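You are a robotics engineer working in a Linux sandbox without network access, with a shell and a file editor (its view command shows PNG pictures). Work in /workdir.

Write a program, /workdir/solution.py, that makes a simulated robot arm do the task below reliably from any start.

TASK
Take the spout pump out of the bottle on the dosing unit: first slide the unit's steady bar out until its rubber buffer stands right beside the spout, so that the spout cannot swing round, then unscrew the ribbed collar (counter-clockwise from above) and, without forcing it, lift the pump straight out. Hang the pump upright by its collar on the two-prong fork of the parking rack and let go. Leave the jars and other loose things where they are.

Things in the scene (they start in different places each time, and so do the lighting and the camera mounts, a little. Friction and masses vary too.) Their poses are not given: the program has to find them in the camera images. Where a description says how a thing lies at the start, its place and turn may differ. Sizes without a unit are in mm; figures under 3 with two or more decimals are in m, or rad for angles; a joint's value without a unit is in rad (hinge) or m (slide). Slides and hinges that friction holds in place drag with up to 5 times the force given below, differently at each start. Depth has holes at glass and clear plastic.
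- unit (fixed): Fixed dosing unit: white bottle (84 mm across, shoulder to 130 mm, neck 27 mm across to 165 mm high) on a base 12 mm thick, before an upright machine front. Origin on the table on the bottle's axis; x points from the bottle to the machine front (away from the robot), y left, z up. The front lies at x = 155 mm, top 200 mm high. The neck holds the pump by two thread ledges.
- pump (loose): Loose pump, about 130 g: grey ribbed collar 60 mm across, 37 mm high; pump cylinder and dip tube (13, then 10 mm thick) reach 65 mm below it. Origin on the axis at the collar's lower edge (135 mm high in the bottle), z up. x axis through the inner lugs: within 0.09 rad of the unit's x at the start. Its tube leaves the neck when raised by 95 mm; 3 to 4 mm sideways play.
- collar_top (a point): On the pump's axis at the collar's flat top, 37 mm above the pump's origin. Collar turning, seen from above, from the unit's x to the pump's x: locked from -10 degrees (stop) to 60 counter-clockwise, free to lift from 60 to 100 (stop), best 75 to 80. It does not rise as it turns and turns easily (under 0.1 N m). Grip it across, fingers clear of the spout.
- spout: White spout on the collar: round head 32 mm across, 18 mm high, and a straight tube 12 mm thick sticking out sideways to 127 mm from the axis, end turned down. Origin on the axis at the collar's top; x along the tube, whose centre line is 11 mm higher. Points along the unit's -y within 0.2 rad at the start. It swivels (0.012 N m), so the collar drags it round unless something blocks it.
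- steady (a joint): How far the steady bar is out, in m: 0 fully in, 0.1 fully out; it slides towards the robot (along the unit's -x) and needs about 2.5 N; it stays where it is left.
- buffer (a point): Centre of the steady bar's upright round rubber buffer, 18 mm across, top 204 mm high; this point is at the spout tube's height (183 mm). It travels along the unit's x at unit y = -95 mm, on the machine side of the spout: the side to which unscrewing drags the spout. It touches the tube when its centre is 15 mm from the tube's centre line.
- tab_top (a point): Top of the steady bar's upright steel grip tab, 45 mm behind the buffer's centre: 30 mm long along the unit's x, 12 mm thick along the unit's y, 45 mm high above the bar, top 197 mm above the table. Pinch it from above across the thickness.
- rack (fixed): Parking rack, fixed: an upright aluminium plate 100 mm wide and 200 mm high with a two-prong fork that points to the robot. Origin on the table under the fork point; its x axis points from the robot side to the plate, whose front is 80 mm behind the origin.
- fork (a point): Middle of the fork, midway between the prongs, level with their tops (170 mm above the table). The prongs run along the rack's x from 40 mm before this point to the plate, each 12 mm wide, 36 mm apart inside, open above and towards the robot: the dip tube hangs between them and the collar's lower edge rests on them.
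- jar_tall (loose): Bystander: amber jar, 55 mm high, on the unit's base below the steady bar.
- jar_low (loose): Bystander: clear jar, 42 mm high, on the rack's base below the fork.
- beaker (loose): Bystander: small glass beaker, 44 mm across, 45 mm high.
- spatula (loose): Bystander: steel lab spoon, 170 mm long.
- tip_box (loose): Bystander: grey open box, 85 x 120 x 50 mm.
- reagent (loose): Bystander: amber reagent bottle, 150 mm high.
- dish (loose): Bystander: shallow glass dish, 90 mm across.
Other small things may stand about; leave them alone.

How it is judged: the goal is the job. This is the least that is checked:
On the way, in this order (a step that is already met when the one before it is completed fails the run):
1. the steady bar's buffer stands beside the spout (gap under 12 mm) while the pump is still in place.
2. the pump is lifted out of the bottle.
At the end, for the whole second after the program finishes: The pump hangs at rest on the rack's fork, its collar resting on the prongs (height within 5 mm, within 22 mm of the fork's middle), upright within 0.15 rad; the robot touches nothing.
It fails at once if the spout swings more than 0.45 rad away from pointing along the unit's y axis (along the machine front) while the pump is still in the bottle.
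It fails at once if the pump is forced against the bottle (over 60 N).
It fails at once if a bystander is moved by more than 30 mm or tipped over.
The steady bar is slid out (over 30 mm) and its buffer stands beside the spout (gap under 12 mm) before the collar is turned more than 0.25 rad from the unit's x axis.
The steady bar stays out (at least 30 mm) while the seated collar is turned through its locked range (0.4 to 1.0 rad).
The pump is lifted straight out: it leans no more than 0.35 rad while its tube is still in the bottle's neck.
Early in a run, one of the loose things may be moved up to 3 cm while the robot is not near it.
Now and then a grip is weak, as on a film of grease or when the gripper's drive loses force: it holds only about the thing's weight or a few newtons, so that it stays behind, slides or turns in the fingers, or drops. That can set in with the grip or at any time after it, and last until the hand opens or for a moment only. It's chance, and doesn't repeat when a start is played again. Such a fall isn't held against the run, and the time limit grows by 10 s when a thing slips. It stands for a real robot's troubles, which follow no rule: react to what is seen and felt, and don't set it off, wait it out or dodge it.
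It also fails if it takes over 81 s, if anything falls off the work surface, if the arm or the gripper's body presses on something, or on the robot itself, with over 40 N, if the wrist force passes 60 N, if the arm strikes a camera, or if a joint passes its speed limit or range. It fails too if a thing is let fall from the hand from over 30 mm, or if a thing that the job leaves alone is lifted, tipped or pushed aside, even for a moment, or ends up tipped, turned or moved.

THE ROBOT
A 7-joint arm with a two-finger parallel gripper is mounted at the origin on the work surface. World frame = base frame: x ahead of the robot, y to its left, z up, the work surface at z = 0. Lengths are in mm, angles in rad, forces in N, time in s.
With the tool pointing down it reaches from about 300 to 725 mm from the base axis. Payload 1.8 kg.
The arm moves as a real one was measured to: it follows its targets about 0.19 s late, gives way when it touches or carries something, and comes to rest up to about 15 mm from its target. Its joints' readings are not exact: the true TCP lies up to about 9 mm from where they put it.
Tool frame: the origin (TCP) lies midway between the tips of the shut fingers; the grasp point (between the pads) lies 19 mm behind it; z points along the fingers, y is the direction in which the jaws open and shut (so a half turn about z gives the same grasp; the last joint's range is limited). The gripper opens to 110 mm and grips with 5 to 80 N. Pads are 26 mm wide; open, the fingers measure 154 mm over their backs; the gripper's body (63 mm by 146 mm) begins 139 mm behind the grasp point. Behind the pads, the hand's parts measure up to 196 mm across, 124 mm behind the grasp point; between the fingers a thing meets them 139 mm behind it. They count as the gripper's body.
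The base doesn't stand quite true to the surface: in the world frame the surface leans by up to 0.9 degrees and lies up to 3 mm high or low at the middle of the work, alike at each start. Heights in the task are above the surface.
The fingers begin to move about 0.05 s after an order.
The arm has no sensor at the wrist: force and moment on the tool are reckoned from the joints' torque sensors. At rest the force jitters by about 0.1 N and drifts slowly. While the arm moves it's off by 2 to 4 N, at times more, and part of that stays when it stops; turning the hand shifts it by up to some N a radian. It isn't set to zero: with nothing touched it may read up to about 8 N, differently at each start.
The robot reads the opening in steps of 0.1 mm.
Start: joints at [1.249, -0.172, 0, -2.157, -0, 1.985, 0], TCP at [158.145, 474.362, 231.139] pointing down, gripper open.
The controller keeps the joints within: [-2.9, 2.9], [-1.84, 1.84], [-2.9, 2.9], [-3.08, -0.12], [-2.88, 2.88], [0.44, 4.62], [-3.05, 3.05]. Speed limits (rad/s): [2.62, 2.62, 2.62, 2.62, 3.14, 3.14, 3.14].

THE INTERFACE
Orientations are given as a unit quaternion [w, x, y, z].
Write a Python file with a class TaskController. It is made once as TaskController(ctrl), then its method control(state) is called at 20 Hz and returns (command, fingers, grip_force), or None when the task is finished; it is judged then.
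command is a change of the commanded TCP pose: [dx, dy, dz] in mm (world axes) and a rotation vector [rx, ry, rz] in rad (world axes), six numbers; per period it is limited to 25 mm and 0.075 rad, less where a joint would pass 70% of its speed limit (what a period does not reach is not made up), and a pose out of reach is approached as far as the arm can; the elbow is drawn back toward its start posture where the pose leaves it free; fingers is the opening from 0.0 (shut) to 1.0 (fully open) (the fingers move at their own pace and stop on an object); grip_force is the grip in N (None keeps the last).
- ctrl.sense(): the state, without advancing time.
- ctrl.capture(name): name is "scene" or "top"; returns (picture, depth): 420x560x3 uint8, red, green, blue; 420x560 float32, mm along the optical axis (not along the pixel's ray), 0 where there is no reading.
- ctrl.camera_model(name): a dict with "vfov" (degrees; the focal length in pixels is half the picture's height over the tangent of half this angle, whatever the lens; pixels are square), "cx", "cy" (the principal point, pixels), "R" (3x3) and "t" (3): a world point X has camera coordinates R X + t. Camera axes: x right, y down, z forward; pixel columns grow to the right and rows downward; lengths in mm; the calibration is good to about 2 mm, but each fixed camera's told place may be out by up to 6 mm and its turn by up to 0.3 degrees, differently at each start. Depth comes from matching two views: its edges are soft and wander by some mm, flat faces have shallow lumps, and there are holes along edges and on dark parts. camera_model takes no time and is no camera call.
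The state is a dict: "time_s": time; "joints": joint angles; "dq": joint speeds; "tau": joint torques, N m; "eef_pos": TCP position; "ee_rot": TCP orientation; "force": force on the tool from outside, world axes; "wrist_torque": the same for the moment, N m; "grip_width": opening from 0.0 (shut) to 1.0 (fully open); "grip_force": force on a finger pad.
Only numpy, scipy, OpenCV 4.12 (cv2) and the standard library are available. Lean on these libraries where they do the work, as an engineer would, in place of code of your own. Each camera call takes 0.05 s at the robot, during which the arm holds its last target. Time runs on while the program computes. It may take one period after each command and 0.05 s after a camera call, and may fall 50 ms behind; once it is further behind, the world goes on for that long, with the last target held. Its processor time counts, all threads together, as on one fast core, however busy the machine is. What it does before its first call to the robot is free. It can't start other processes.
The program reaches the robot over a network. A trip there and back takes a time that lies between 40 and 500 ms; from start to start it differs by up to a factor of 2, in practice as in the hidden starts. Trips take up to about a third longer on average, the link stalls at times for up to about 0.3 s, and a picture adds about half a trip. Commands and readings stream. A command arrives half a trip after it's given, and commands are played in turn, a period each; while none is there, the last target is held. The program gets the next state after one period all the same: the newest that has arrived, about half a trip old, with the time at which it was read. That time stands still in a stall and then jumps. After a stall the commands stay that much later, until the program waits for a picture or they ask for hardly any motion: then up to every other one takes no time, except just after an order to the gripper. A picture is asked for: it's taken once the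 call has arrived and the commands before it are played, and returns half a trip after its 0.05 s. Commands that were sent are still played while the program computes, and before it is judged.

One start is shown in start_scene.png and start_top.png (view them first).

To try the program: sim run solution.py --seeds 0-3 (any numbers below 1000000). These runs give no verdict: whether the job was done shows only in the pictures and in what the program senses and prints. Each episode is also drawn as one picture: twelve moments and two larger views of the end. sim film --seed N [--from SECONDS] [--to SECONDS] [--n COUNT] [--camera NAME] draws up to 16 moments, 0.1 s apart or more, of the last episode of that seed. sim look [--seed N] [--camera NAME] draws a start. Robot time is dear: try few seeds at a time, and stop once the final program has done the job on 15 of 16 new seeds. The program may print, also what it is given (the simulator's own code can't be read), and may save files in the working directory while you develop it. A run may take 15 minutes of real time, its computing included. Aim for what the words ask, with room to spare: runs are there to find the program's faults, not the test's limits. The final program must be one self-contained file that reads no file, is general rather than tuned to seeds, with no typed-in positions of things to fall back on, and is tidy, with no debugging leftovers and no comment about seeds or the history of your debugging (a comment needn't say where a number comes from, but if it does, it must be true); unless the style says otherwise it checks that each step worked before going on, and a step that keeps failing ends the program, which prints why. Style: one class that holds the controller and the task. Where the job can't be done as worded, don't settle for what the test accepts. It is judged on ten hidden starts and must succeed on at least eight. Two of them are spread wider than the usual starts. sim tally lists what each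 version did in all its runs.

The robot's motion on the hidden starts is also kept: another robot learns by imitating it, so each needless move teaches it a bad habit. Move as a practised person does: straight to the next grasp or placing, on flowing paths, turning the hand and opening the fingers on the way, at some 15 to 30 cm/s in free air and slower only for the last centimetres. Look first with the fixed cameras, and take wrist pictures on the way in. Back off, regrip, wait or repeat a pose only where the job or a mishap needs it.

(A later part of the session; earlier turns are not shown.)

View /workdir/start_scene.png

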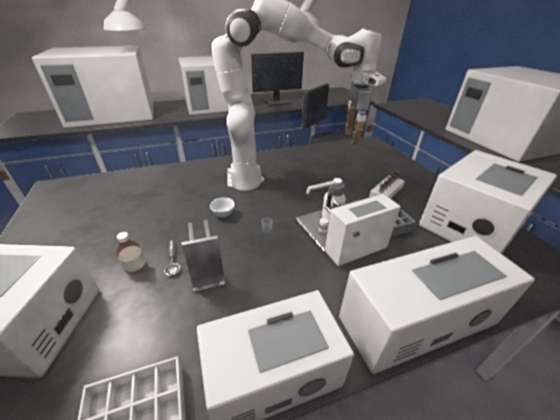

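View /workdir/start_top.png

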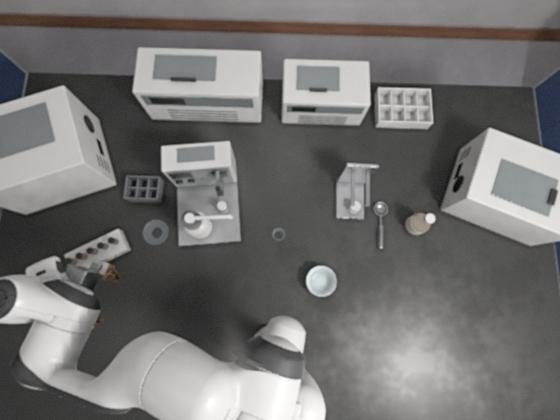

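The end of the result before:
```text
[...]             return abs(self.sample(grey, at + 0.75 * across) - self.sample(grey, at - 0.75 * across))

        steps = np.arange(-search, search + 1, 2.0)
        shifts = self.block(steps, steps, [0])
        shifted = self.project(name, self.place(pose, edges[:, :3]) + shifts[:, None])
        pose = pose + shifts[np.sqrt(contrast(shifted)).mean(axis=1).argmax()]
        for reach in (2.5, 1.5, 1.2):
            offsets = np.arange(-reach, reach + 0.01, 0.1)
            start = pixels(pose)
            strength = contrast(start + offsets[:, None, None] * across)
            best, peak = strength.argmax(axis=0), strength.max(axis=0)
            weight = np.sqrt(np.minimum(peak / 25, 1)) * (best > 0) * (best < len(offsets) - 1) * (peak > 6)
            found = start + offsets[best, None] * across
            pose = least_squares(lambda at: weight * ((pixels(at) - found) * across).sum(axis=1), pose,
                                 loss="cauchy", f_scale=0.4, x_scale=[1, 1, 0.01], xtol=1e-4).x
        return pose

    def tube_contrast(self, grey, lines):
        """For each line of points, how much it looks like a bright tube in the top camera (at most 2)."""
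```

```bash
cd /workdir && sim run solution.py --seeds 100-103 2>&1 | tee val1.log
```

```text
seed 100: ran (23.79 s, 0.39 s of it while the program computed)
  peaks (forces smoothed over 0.04 s; joint_speed as a share of its limit): {'wrist_N': 7.59, 'joint_speed': 0.31}
  printed:
    The pump hangs on the fork.
seed 101: ran (25.84 s, 0.42 s of it while the program computed)
  peaks (forces smoothed over 0.04 s; joint_speed as a share of its limit): {'wrist_N': 7.16, 'joint_speed': 0.29}
  printed:
    The pump hangs on the fork.
seed 102: ran (24.59 s, 0.43 s of it while the program computed)
  peaks (forces smoothed over 0.04 s; joint_speed as a share of its limit): {'wrist_N': 8.15, 'joint_speed': 0.32}
  printed:
    The pump hangs on the fork.
seed 103: ran (26.67 s, 0.39 s of it while the program computed)
  peaks (forces smoothed over 0.04 s; joint_speed as a share of its limit): {'wrist_N': 8.83, 'joint_speed': 0.43}
  printed:
    The pump hangs on the fork.
seed 100 drawn, picture: /workdir/pics/film_62_100.png
seed 101 drawn, picture: /workdir/pics/film_62_101.png
seed 102 drawn, picture: /workdir/pics/film_62_102.png
seed 103 drawn, picture: /workdir/pics/film_62_103.png
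4 run
```

View /workdir/pics/film_62_100.png

View /workdir/pics/film_62_103.png

```bash
cd /workdir && sim tally | tail -4
```

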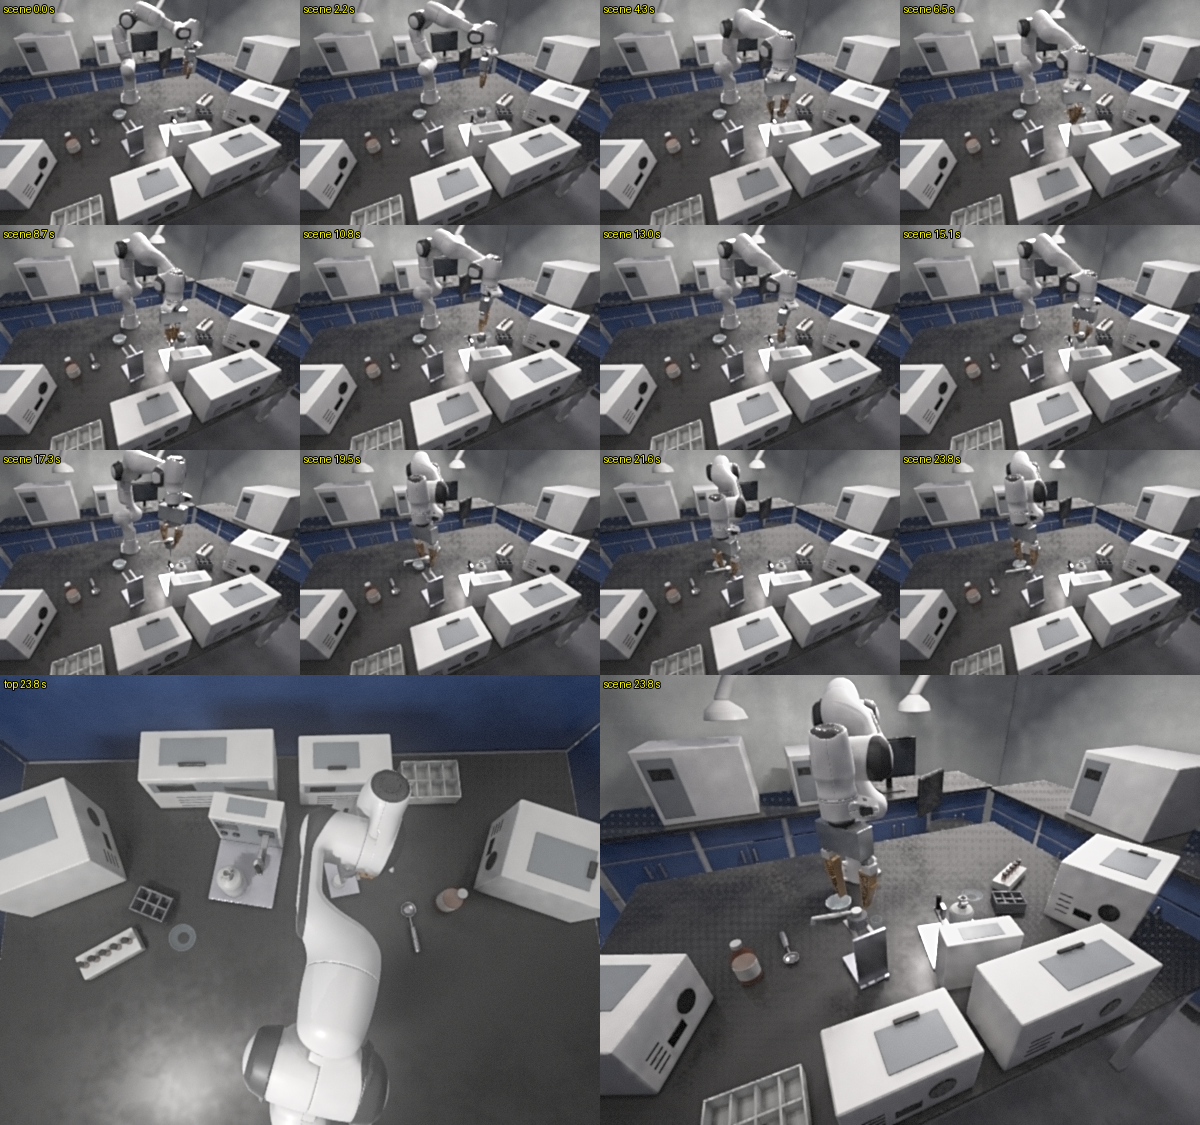

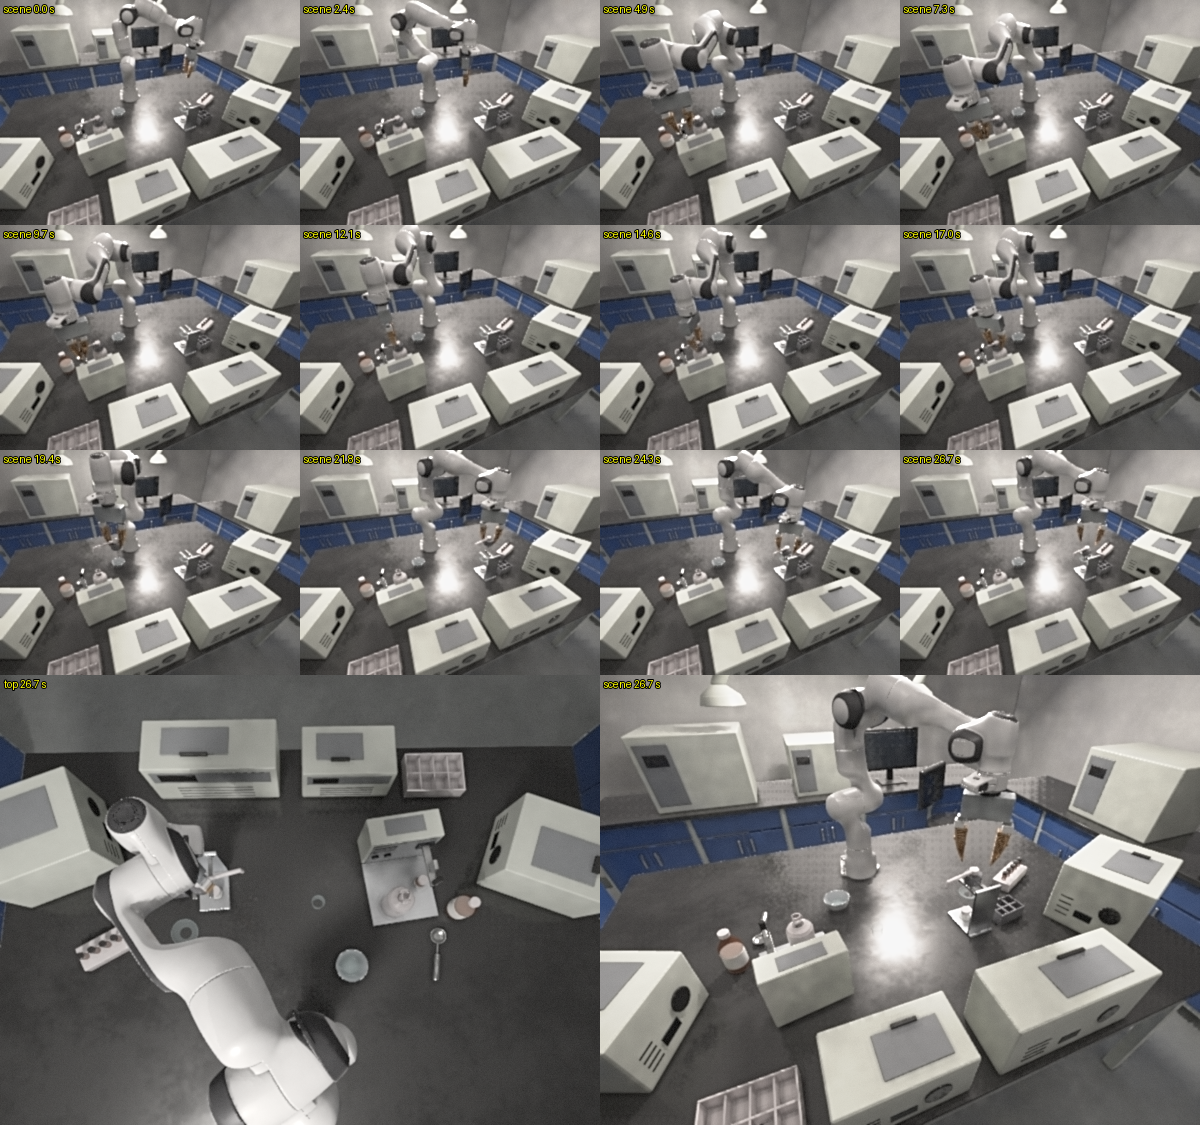

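```text
version 11, dev/run.py: 3 runs, on seeds 1,4,15; peak wrist force 13 N, highest fall 33 mm, largest shift of a thing to be left alone 0 mm
version 12, dev/run.py: 2 runs, on seeds 4,15; peak wrist force 13 N, highest fall 4 mm, largest shift of a thing to be left alone 0 mm
version 13, dev/run.py: 6 runs, on seeds 18-23; peak wrist force 11 N, highest fall 0 mm, largest shift of a thing to be left alone 0 mm
version 14, solution.py as it stands: 4 runs, on seeds 100-103; peak wrist force 9 N, highest fall 0 mm, largest shift of a thing to be left alone 0 mm
```

```bash
cd /workdir && sim run solution.py --seeds 104-109 2>&1 | tee val2.log; sim tally | tail -1
```

```text
seed 104: ran (24.03 s, 0.53 s of it while the program computed)
  peaks (forces smoothed over 0.04 s; joint_speed as a share of its limit): {'wrist_N': 12.81, 'joint_speed': 0.31}
  printed:
    The pump hangs on the fork.
seed 105: ran (25.12 s, 0.39 s of it while the program computed)
  peaks (forces smoothed over 0.04 s; joint_speed as a share of its limit): {'wrist_N': 10.87, 'joint_speed': 0.31}
  printed:
    The pump hangs on the fork.
seed 106: ran (25.25 s, 0.4 s of it while the program computed)
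  peaks (forces smoothed over 0.04 s; joint_speed as a share of its limit): {'wrist_N': 6.57, 'joint_speed': 0.35}
  printed:
    The pump hangs on the fork.
seed 107: ran (23.18 s, 0.6 s of it while the program computed)
  peaks (forces smoothed over 0.04 s; joint_speed as a share of its limit): {'wrist_N': 10.11, 'joint_speed': 0.29}
  printed:
    The pump hangs on the fork.
seed 108: ran (24.24 s, 0.2 s of it while the program computed)
  peaks (forces smoothed over 0.04 s; joint_speed as a share of its limit): {'wrist_N': 6.58, 'joint_speed': 0.3}
  printed:
    The pump hangs on the fork.
seed 109: ran (26.42 s, 0.21 s of it while the program computed)
  peaks (forces smoothed over 0.04 s; joint_speed as a share of its limit): {'wrist_N': 9.99, 'joint_speed': 0.34}
  printed:
    The pump hangs on the fork.
seed 104 drawn, picture: /workdir/pics/film_68_104.png
seed 105 drawn, picture: /workdir/pics/film_68_105.png
seed 106 drawn, picture: /workdir/pics/film_68_106.png
seed 107 drawn, picture: /workdir/pics/film_68_107.png
seed 108 drawn, picture: /workdir/pics/film_68_108.png
seed 109 drawn, picture: /workdir/pics/film_68_109.png
6 run
version 14, solution.py as it stands: 10 runs, on seeds 100-109; peak wrist force 13 N, highest fall 0 mm, largest shift of a thing to be left alone 0 mm
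```

```bash
cd /workdir && sim run solution.py --seeds 110-115 2>&1 | tee val3.log; sim tally | tail -1
```

```text
seed 110: ran (24.96 s, 0.73 s of it while the program computed)
  peaks (forces smoothed over 0.04 s; joint_speed as a share of its limit): {'wrist_N': 7.75, 'joint_speed': 0.32}
  printed:
    The pump hangs on the fork.
seed 111: ran (25.21 s, 0.67 s of it while the program computed)
  peaks (forces smoothed over 0.04 s; joint_speed as a share of its limit): {'wrist_N': 7.87, 'joint_speed': 0.3}
  printed:
    The pump hangs on the fork.
seed 112: ran (24.0 s, 0.59 s of it while the program computed)
  peaks (forces smoothed over 0.04 s; joint_speed as a share of its limit): {'wrist_N': 8.94, 'joint_speed': 0.32}
  printed:
    The pump hangs on the fork.
seed 113: ran (28.04 s, 0.58 s of it while the program computed)
  peaks (forces smoothed over 0.04 s; joint_speed as a share of its limit): {'wrist_N': 11.59, 'joint_speed': 0.4}
  printed:
    The grip is weak.
    The pump is still in the bottle.
    The pump hangs on the fork.
seed 114: ran (24.86 s, 0.56 s of it while the program computed)
  peaks (forces smoothed over 0.04 s; joint_speed as a share of its limit): {'wrist_N': 12.66, 'joint_speed': 0.33}
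  printed:
    The pump hangs on the fork.
seed 115: ran (25.88 s, 0.33 s of it while the program computed)
  peaks (forces smoothed over 0.04 s; joint_speed as a share of its limit): {'wrist_N': 8.3, 'joint_speed': 0.39}
  printed:
    The pump hangs on the fork.
seed 110 drawn, picture: /workdir/pics/film_74_110.png
seed 111 drawn, picture: /workdir/pics/film_74_111.png
seed 112 drawn, picture: /workdir/pics/film_74_112.png
seed 113 drawn, picture: /workdir/pics/film_74_113.png
seed 114 drawn, picture: /workdir/pics/film_74_114.png
seed 115 drawn, picture: /workdir/pics/film_74_115.png
6 run
version 14, solution.py as it stands: 16 runs, on seeds 100-115; peak wrist force 13 N, highest fall 0 mm, largest shift of a thing to be left alone 0 mm
```

```bash
cd /workdir && python3 - <<'E'
import cv2,glob,numpy as np
tiles=[]
for s in range(100,116):
    f=sorted(glob.glob(f'pics/film_*_{s}.png'))[-1]
    im=cv2.imread(f)[675:,600:]
    t=im[130:330,90:520]
    t=cv2.resize(t,None,fx=1.75,fy=1.75,interpolation=cv2.INTER_CUBIC)
    cv2.putText(t,str(s),(5,22),0,0.7,(0,255,255),2)
    tiles.append(t)
for k in range(2):
    T=tiles[8*k:8*k+8]
    cv2.imwrite(f'dev/ends{k}.png',np.vstack([np.hstack(T[i:i+2]) for i in range(0,8,2)]))
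E
sim film --seed 113 --from 12 --to 22 --n 16 --camera top
```

View /workdir/dev/ends0.png

View /workdir/dev/ends1.png

```text
picture: /workdir/pics/part_1_113.png
```

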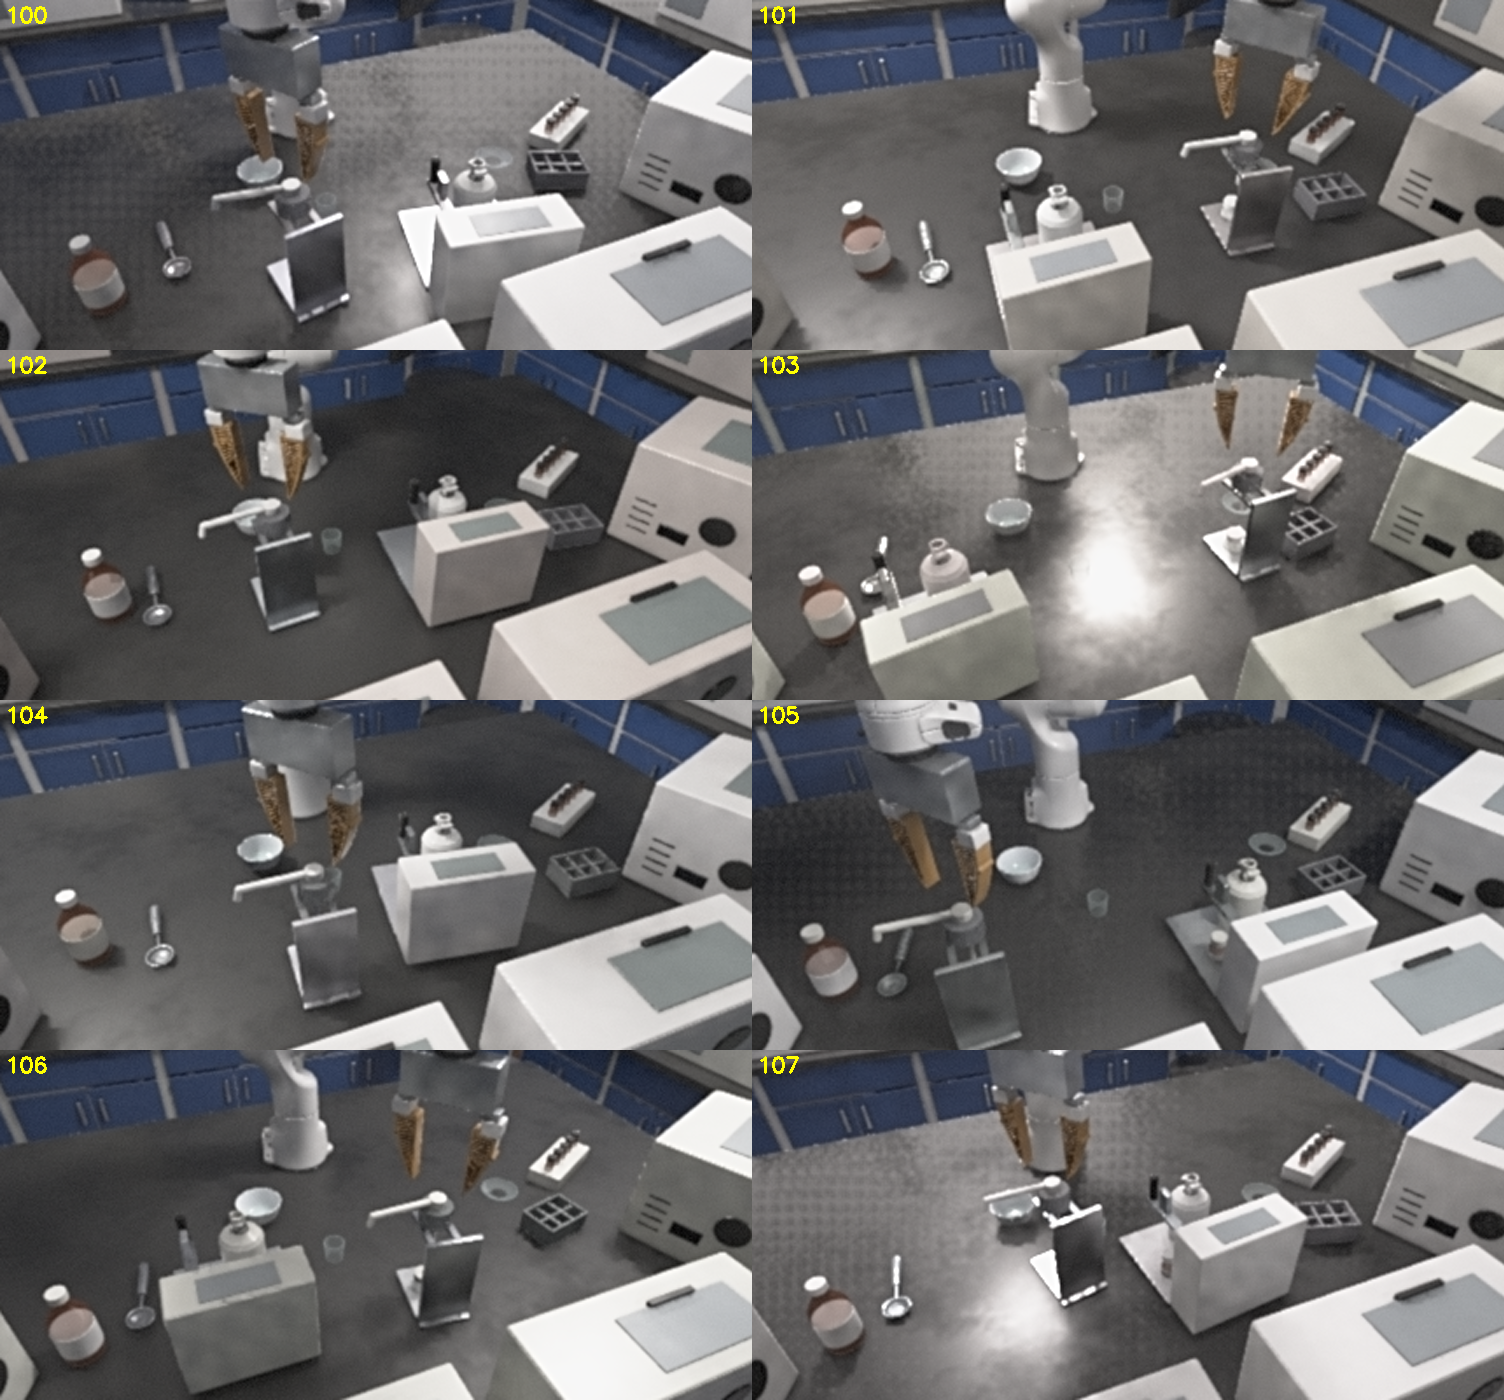

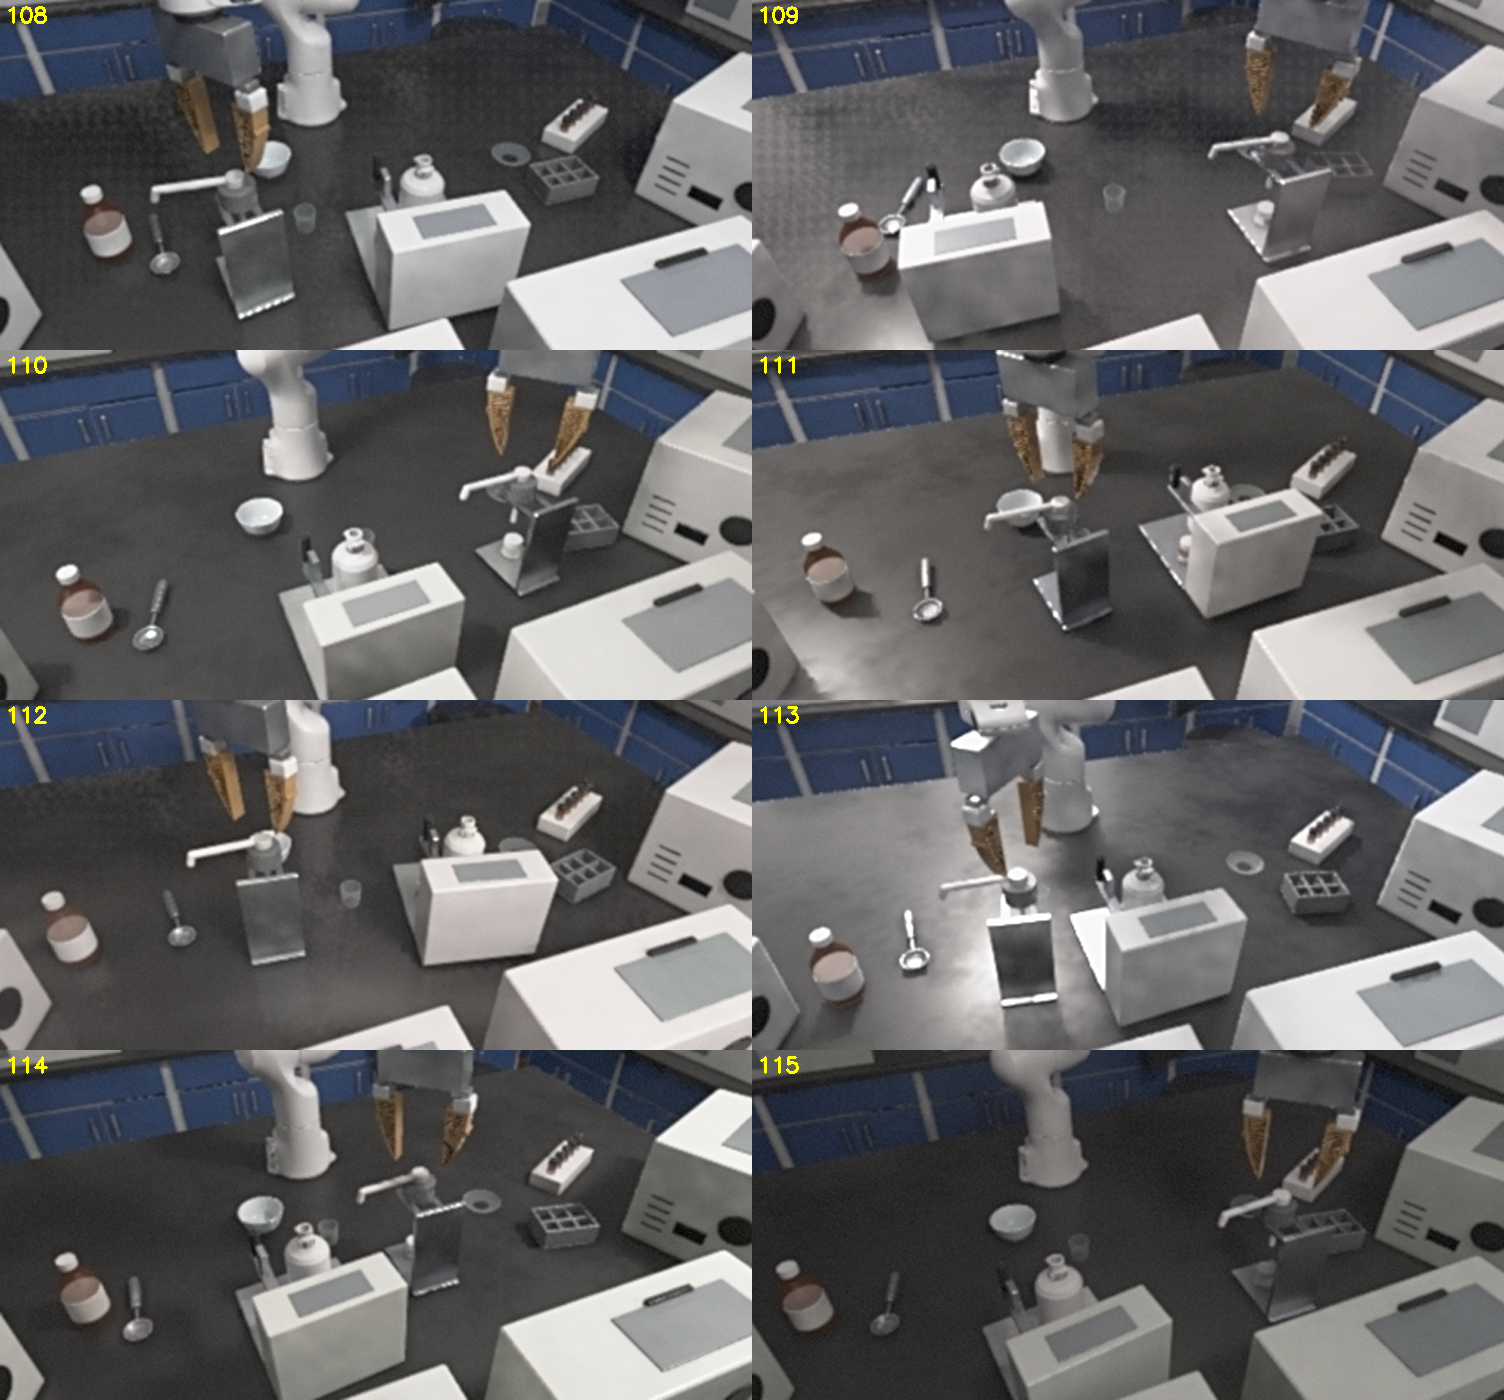

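```bash
cd /workdir && sim film --seed 113 --from 11 --to 21 --n 12 --camera scene; grep -nE "seed|debug|open\(|pickle|TODO" solution.py; awk 'length>120' solution.py | wc -l; python3 -m pyflakes solution.py 2>&1 | head; sim tally | tail -1; ls -t pics | head -2
```

```text
picture: /workdir/pics/part_2_113.png
0
version 14, solution.py as it stands: 16 runs, on seeds 100-115; peak wrist force 13 N, highest fall 0 mm, largest shift of a thing to be left alone 0 mm
part_2_113.png
part_1_113.png
```

View /workdir/pics/part_2_113.png

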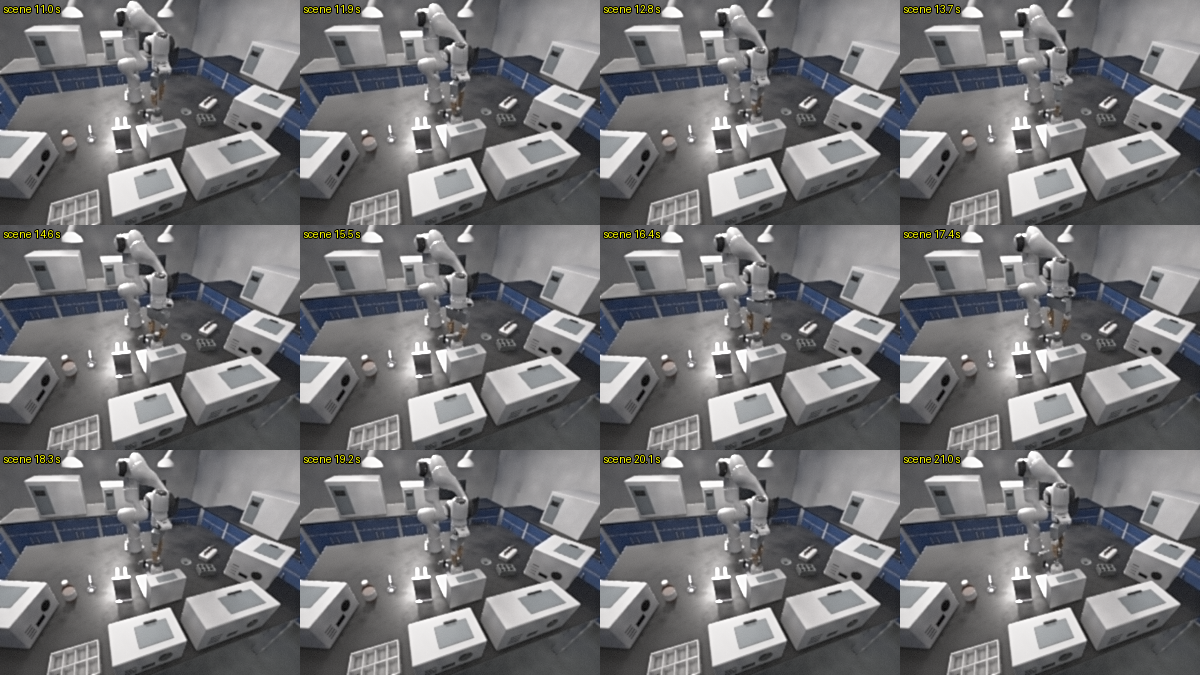

